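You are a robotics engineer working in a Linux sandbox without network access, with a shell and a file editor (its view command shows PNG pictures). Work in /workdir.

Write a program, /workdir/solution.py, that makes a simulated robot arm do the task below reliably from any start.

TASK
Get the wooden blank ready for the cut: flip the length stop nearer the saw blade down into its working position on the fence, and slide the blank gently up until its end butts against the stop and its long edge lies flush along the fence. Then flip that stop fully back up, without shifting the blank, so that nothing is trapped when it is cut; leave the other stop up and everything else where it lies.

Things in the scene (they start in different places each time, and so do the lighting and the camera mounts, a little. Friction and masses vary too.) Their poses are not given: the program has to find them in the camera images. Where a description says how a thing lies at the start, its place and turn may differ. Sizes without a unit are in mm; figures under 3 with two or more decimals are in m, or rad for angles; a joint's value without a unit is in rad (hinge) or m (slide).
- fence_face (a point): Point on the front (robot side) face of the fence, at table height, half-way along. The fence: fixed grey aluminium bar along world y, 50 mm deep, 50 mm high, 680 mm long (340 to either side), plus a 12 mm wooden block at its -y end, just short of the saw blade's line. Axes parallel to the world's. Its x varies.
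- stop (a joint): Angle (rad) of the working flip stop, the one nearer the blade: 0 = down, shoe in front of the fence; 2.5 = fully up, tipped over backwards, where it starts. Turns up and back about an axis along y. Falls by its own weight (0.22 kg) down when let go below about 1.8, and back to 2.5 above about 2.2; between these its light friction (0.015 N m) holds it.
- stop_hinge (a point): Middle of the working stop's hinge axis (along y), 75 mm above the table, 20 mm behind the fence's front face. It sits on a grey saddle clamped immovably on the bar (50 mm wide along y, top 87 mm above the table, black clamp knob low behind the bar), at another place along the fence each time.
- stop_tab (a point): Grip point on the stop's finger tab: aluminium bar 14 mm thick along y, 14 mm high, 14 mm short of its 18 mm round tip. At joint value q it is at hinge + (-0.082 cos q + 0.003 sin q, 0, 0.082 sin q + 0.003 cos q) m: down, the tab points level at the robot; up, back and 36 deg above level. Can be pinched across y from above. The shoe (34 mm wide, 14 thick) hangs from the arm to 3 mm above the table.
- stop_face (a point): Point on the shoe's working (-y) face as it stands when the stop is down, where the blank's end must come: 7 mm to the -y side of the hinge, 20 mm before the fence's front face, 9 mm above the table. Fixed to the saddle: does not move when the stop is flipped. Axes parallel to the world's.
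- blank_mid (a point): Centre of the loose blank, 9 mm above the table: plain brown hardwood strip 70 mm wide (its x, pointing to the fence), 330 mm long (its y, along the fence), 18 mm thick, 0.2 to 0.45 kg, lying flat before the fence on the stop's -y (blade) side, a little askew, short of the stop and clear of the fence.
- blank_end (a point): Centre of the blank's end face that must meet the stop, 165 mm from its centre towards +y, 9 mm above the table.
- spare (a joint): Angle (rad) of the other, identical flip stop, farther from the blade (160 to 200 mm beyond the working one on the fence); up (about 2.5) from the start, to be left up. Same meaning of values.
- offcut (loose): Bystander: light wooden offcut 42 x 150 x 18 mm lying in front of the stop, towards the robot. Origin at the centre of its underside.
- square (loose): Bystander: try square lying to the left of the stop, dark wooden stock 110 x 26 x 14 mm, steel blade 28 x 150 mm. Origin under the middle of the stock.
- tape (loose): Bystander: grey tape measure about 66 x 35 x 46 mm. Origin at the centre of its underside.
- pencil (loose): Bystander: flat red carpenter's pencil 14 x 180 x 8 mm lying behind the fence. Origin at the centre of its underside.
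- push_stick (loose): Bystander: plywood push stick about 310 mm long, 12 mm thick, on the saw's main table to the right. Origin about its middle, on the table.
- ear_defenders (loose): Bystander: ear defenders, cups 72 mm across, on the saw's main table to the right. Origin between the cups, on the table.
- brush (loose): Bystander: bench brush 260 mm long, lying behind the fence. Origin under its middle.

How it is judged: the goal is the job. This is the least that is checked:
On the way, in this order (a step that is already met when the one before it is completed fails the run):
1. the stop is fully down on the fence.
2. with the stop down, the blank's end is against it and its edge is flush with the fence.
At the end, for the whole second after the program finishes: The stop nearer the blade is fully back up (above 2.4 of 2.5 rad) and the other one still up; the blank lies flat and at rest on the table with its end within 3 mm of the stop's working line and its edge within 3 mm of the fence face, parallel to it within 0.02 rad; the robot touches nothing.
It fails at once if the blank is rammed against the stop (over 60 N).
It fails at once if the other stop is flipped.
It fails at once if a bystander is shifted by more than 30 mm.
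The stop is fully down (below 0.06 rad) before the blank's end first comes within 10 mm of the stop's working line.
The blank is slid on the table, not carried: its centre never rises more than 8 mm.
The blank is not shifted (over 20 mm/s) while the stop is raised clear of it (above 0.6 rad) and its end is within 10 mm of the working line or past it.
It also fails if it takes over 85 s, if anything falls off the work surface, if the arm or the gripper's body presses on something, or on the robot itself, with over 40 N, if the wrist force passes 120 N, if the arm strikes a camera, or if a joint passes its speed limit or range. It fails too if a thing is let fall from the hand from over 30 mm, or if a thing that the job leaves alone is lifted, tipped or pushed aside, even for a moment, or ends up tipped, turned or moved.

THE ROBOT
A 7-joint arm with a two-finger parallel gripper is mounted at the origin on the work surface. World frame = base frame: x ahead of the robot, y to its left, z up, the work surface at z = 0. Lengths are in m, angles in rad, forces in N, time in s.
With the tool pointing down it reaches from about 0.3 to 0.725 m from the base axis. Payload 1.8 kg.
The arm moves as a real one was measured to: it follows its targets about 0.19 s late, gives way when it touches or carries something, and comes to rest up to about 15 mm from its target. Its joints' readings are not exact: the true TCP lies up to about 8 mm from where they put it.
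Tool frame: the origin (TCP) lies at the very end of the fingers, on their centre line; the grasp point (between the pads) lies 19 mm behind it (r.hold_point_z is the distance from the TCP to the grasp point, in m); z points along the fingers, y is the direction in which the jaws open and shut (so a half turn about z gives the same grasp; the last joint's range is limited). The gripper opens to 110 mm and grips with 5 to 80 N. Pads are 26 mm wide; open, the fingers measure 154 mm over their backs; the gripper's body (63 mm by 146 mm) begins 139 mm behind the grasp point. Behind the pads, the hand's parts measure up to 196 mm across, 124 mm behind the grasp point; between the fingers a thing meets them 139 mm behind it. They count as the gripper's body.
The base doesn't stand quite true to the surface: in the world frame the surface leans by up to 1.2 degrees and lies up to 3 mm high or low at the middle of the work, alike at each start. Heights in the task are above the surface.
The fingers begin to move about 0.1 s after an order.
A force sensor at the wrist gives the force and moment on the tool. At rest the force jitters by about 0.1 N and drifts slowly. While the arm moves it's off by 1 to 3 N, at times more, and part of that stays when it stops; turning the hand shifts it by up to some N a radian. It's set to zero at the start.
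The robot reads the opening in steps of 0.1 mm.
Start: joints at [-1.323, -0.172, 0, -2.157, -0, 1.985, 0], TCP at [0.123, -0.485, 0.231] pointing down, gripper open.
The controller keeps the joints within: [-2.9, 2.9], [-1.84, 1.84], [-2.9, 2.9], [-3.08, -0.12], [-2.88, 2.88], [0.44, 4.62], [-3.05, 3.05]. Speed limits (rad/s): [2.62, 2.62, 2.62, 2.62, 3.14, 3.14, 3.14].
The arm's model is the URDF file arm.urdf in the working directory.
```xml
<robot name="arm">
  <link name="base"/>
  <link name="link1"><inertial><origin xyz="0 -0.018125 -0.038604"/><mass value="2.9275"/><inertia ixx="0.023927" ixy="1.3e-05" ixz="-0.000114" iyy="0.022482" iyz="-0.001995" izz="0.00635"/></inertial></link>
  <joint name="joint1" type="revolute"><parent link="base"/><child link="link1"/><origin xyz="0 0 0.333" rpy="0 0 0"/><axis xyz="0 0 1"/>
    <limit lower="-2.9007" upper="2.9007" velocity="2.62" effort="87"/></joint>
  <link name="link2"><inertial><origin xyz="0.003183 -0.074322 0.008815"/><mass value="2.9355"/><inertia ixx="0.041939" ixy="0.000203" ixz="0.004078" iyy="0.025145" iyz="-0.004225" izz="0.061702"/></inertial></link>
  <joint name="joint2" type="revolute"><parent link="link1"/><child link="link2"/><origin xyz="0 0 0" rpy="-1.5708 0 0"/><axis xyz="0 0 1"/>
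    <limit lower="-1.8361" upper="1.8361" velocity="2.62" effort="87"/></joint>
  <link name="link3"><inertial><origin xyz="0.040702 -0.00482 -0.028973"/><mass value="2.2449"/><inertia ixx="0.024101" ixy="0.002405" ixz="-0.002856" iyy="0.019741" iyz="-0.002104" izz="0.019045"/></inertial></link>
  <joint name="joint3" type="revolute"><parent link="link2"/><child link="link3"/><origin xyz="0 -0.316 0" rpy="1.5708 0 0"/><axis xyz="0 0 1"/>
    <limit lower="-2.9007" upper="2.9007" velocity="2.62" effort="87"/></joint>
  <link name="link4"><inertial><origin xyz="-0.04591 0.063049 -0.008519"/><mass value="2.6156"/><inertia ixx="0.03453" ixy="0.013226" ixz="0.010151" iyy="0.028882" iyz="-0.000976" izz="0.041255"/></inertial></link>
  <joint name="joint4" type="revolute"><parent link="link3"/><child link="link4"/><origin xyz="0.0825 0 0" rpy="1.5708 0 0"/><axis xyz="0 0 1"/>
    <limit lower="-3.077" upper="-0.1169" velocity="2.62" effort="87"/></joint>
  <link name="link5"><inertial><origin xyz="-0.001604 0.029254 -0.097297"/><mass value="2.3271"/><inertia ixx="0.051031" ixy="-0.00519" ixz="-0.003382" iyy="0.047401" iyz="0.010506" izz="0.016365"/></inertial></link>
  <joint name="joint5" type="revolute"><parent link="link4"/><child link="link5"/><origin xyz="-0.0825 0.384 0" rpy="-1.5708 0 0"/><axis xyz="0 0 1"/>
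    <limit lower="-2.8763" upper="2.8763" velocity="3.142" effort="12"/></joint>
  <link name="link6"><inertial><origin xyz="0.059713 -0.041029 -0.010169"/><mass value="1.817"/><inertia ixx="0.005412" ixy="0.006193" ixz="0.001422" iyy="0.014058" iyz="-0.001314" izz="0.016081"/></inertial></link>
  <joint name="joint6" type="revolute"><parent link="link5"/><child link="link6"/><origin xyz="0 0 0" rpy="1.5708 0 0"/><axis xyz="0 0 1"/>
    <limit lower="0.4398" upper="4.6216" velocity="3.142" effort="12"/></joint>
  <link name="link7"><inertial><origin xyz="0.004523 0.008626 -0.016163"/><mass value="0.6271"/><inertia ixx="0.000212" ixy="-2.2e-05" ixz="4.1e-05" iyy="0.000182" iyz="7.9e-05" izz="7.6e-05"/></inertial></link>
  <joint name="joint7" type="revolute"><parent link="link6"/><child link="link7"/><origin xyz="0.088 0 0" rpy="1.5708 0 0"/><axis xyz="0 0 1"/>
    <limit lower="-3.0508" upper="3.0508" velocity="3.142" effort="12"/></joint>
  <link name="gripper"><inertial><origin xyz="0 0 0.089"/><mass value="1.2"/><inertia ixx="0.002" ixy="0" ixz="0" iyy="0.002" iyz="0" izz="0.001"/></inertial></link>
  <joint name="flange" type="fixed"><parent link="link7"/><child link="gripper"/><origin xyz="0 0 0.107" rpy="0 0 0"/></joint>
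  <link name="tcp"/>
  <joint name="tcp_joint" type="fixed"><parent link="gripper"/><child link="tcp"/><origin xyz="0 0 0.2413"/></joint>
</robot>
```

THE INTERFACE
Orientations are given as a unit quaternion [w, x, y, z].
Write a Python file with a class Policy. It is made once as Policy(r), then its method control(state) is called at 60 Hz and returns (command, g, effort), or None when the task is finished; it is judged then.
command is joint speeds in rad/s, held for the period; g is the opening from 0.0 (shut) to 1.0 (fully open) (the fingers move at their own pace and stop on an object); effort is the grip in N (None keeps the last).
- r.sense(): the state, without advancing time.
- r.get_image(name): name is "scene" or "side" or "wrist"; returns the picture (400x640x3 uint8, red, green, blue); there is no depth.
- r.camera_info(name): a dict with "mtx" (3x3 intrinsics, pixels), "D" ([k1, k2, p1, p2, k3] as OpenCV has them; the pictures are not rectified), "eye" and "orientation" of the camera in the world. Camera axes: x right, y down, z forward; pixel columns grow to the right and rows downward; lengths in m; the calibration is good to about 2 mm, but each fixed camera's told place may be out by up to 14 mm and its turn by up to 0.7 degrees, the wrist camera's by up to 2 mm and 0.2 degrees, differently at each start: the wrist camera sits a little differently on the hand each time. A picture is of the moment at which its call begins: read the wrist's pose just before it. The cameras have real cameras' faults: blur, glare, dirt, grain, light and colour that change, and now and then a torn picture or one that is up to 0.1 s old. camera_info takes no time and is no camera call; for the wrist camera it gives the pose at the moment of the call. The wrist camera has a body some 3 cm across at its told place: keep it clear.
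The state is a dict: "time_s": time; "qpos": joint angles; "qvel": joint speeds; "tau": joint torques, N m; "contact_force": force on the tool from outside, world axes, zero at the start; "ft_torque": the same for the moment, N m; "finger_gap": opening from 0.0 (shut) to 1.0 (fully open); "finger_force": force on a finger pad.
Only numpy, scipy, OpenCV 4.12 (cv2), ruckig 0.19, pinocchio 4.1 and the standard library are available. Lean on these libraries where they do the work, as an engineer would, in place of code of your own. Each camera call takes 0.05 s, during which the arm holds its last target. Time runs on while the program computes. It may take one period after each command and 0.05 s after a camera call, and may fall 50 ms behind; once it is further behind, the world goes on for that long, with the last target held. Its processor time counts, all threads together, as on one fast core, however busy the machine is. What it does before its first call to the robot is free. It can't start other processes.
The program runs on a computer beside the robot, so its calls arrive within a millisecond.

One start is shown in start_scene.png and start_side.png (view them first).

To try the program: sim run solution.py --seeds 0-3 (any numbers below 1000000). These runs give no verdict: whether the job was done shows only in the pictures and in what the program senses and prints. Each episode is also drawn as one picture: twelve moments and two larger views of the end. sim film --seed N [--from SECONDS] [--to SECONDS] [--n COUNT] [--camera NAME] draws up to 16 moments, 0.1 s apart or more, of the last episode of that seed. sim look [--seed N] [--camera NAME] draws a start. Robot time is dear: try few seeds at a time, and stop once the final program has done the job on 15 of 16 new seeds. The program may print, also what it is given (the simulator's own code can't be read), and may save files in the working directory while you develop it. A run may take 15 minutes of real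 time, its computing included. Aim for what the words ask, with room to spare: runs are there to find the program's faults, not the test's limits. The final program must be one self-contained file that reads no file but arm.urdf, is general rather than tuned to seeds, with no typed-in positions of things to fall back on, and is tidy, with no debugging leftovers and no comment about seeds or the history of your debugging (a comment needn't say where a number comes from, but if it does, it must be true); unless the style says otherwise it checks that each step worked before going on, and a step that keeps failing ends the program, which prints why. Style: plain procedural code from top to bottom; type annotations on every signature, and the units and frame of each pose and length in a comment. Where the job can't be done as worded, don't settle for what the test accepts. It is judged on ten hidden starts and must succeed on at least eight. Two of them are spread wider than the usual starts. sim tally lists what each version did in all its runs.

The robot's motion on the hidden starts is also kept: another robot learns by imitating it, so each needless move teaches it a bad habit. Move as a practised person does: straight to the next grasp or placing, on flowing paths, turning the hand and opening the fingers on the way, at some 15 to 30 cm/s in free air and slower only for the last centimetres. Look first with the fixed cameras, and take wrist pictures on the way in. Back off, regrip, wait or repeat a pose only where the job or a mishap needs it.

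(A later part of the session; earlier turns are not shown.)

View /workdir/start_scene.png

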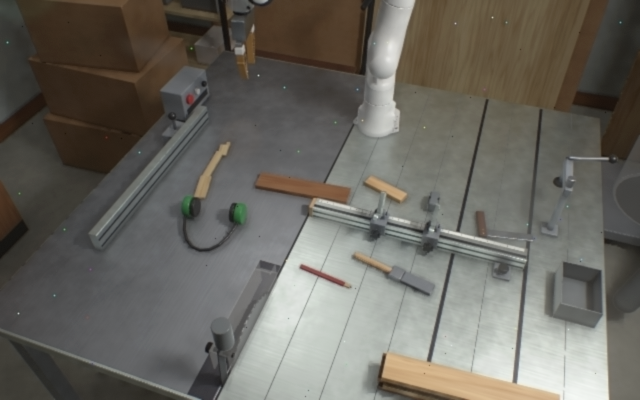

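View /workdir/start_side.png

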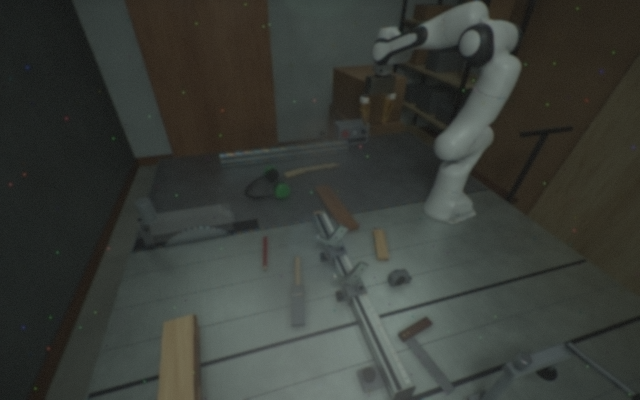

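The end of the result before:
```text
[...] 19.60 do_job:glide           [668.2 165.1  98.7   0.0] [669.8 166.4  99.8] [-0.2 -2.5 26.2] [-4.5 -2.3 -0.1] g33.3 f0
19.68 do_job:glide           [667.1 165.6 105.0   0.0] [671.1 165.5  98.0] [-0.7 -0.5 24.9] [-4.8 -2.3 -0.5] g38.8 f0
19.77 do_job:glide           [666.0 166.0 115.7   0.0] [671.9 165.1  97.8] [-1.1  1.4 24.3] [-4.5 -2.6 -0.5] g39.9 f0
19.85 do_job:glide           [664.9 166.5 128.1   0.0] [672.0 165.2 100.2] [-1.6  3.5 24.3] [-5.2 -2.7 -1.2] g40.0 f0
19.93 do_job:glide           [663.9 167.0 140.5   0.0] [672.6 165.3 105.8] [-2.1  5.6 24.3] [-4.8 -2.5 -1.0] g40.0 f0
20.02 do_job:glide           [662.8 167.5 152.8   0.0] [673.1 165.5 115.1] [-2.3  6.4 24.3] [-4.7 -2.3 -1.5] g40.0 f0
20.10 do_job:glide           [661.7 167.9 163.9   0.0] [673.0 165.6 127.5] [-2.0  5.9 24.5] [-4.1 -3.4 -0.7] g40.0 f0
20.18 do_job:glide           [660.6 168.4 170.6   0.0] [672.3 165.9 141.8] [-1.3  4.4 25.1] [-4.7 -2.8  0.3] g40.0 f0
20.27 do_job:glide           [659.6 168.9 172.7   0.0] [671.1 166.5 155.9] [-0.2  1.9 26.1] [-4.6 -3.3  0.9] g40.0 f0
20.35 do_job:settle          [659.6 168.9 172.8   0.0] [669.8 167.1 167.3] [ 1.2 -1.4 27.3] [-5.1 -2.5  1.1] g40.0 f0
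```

View /workdir/pics/film_8_0.png

View /tmp/m.png

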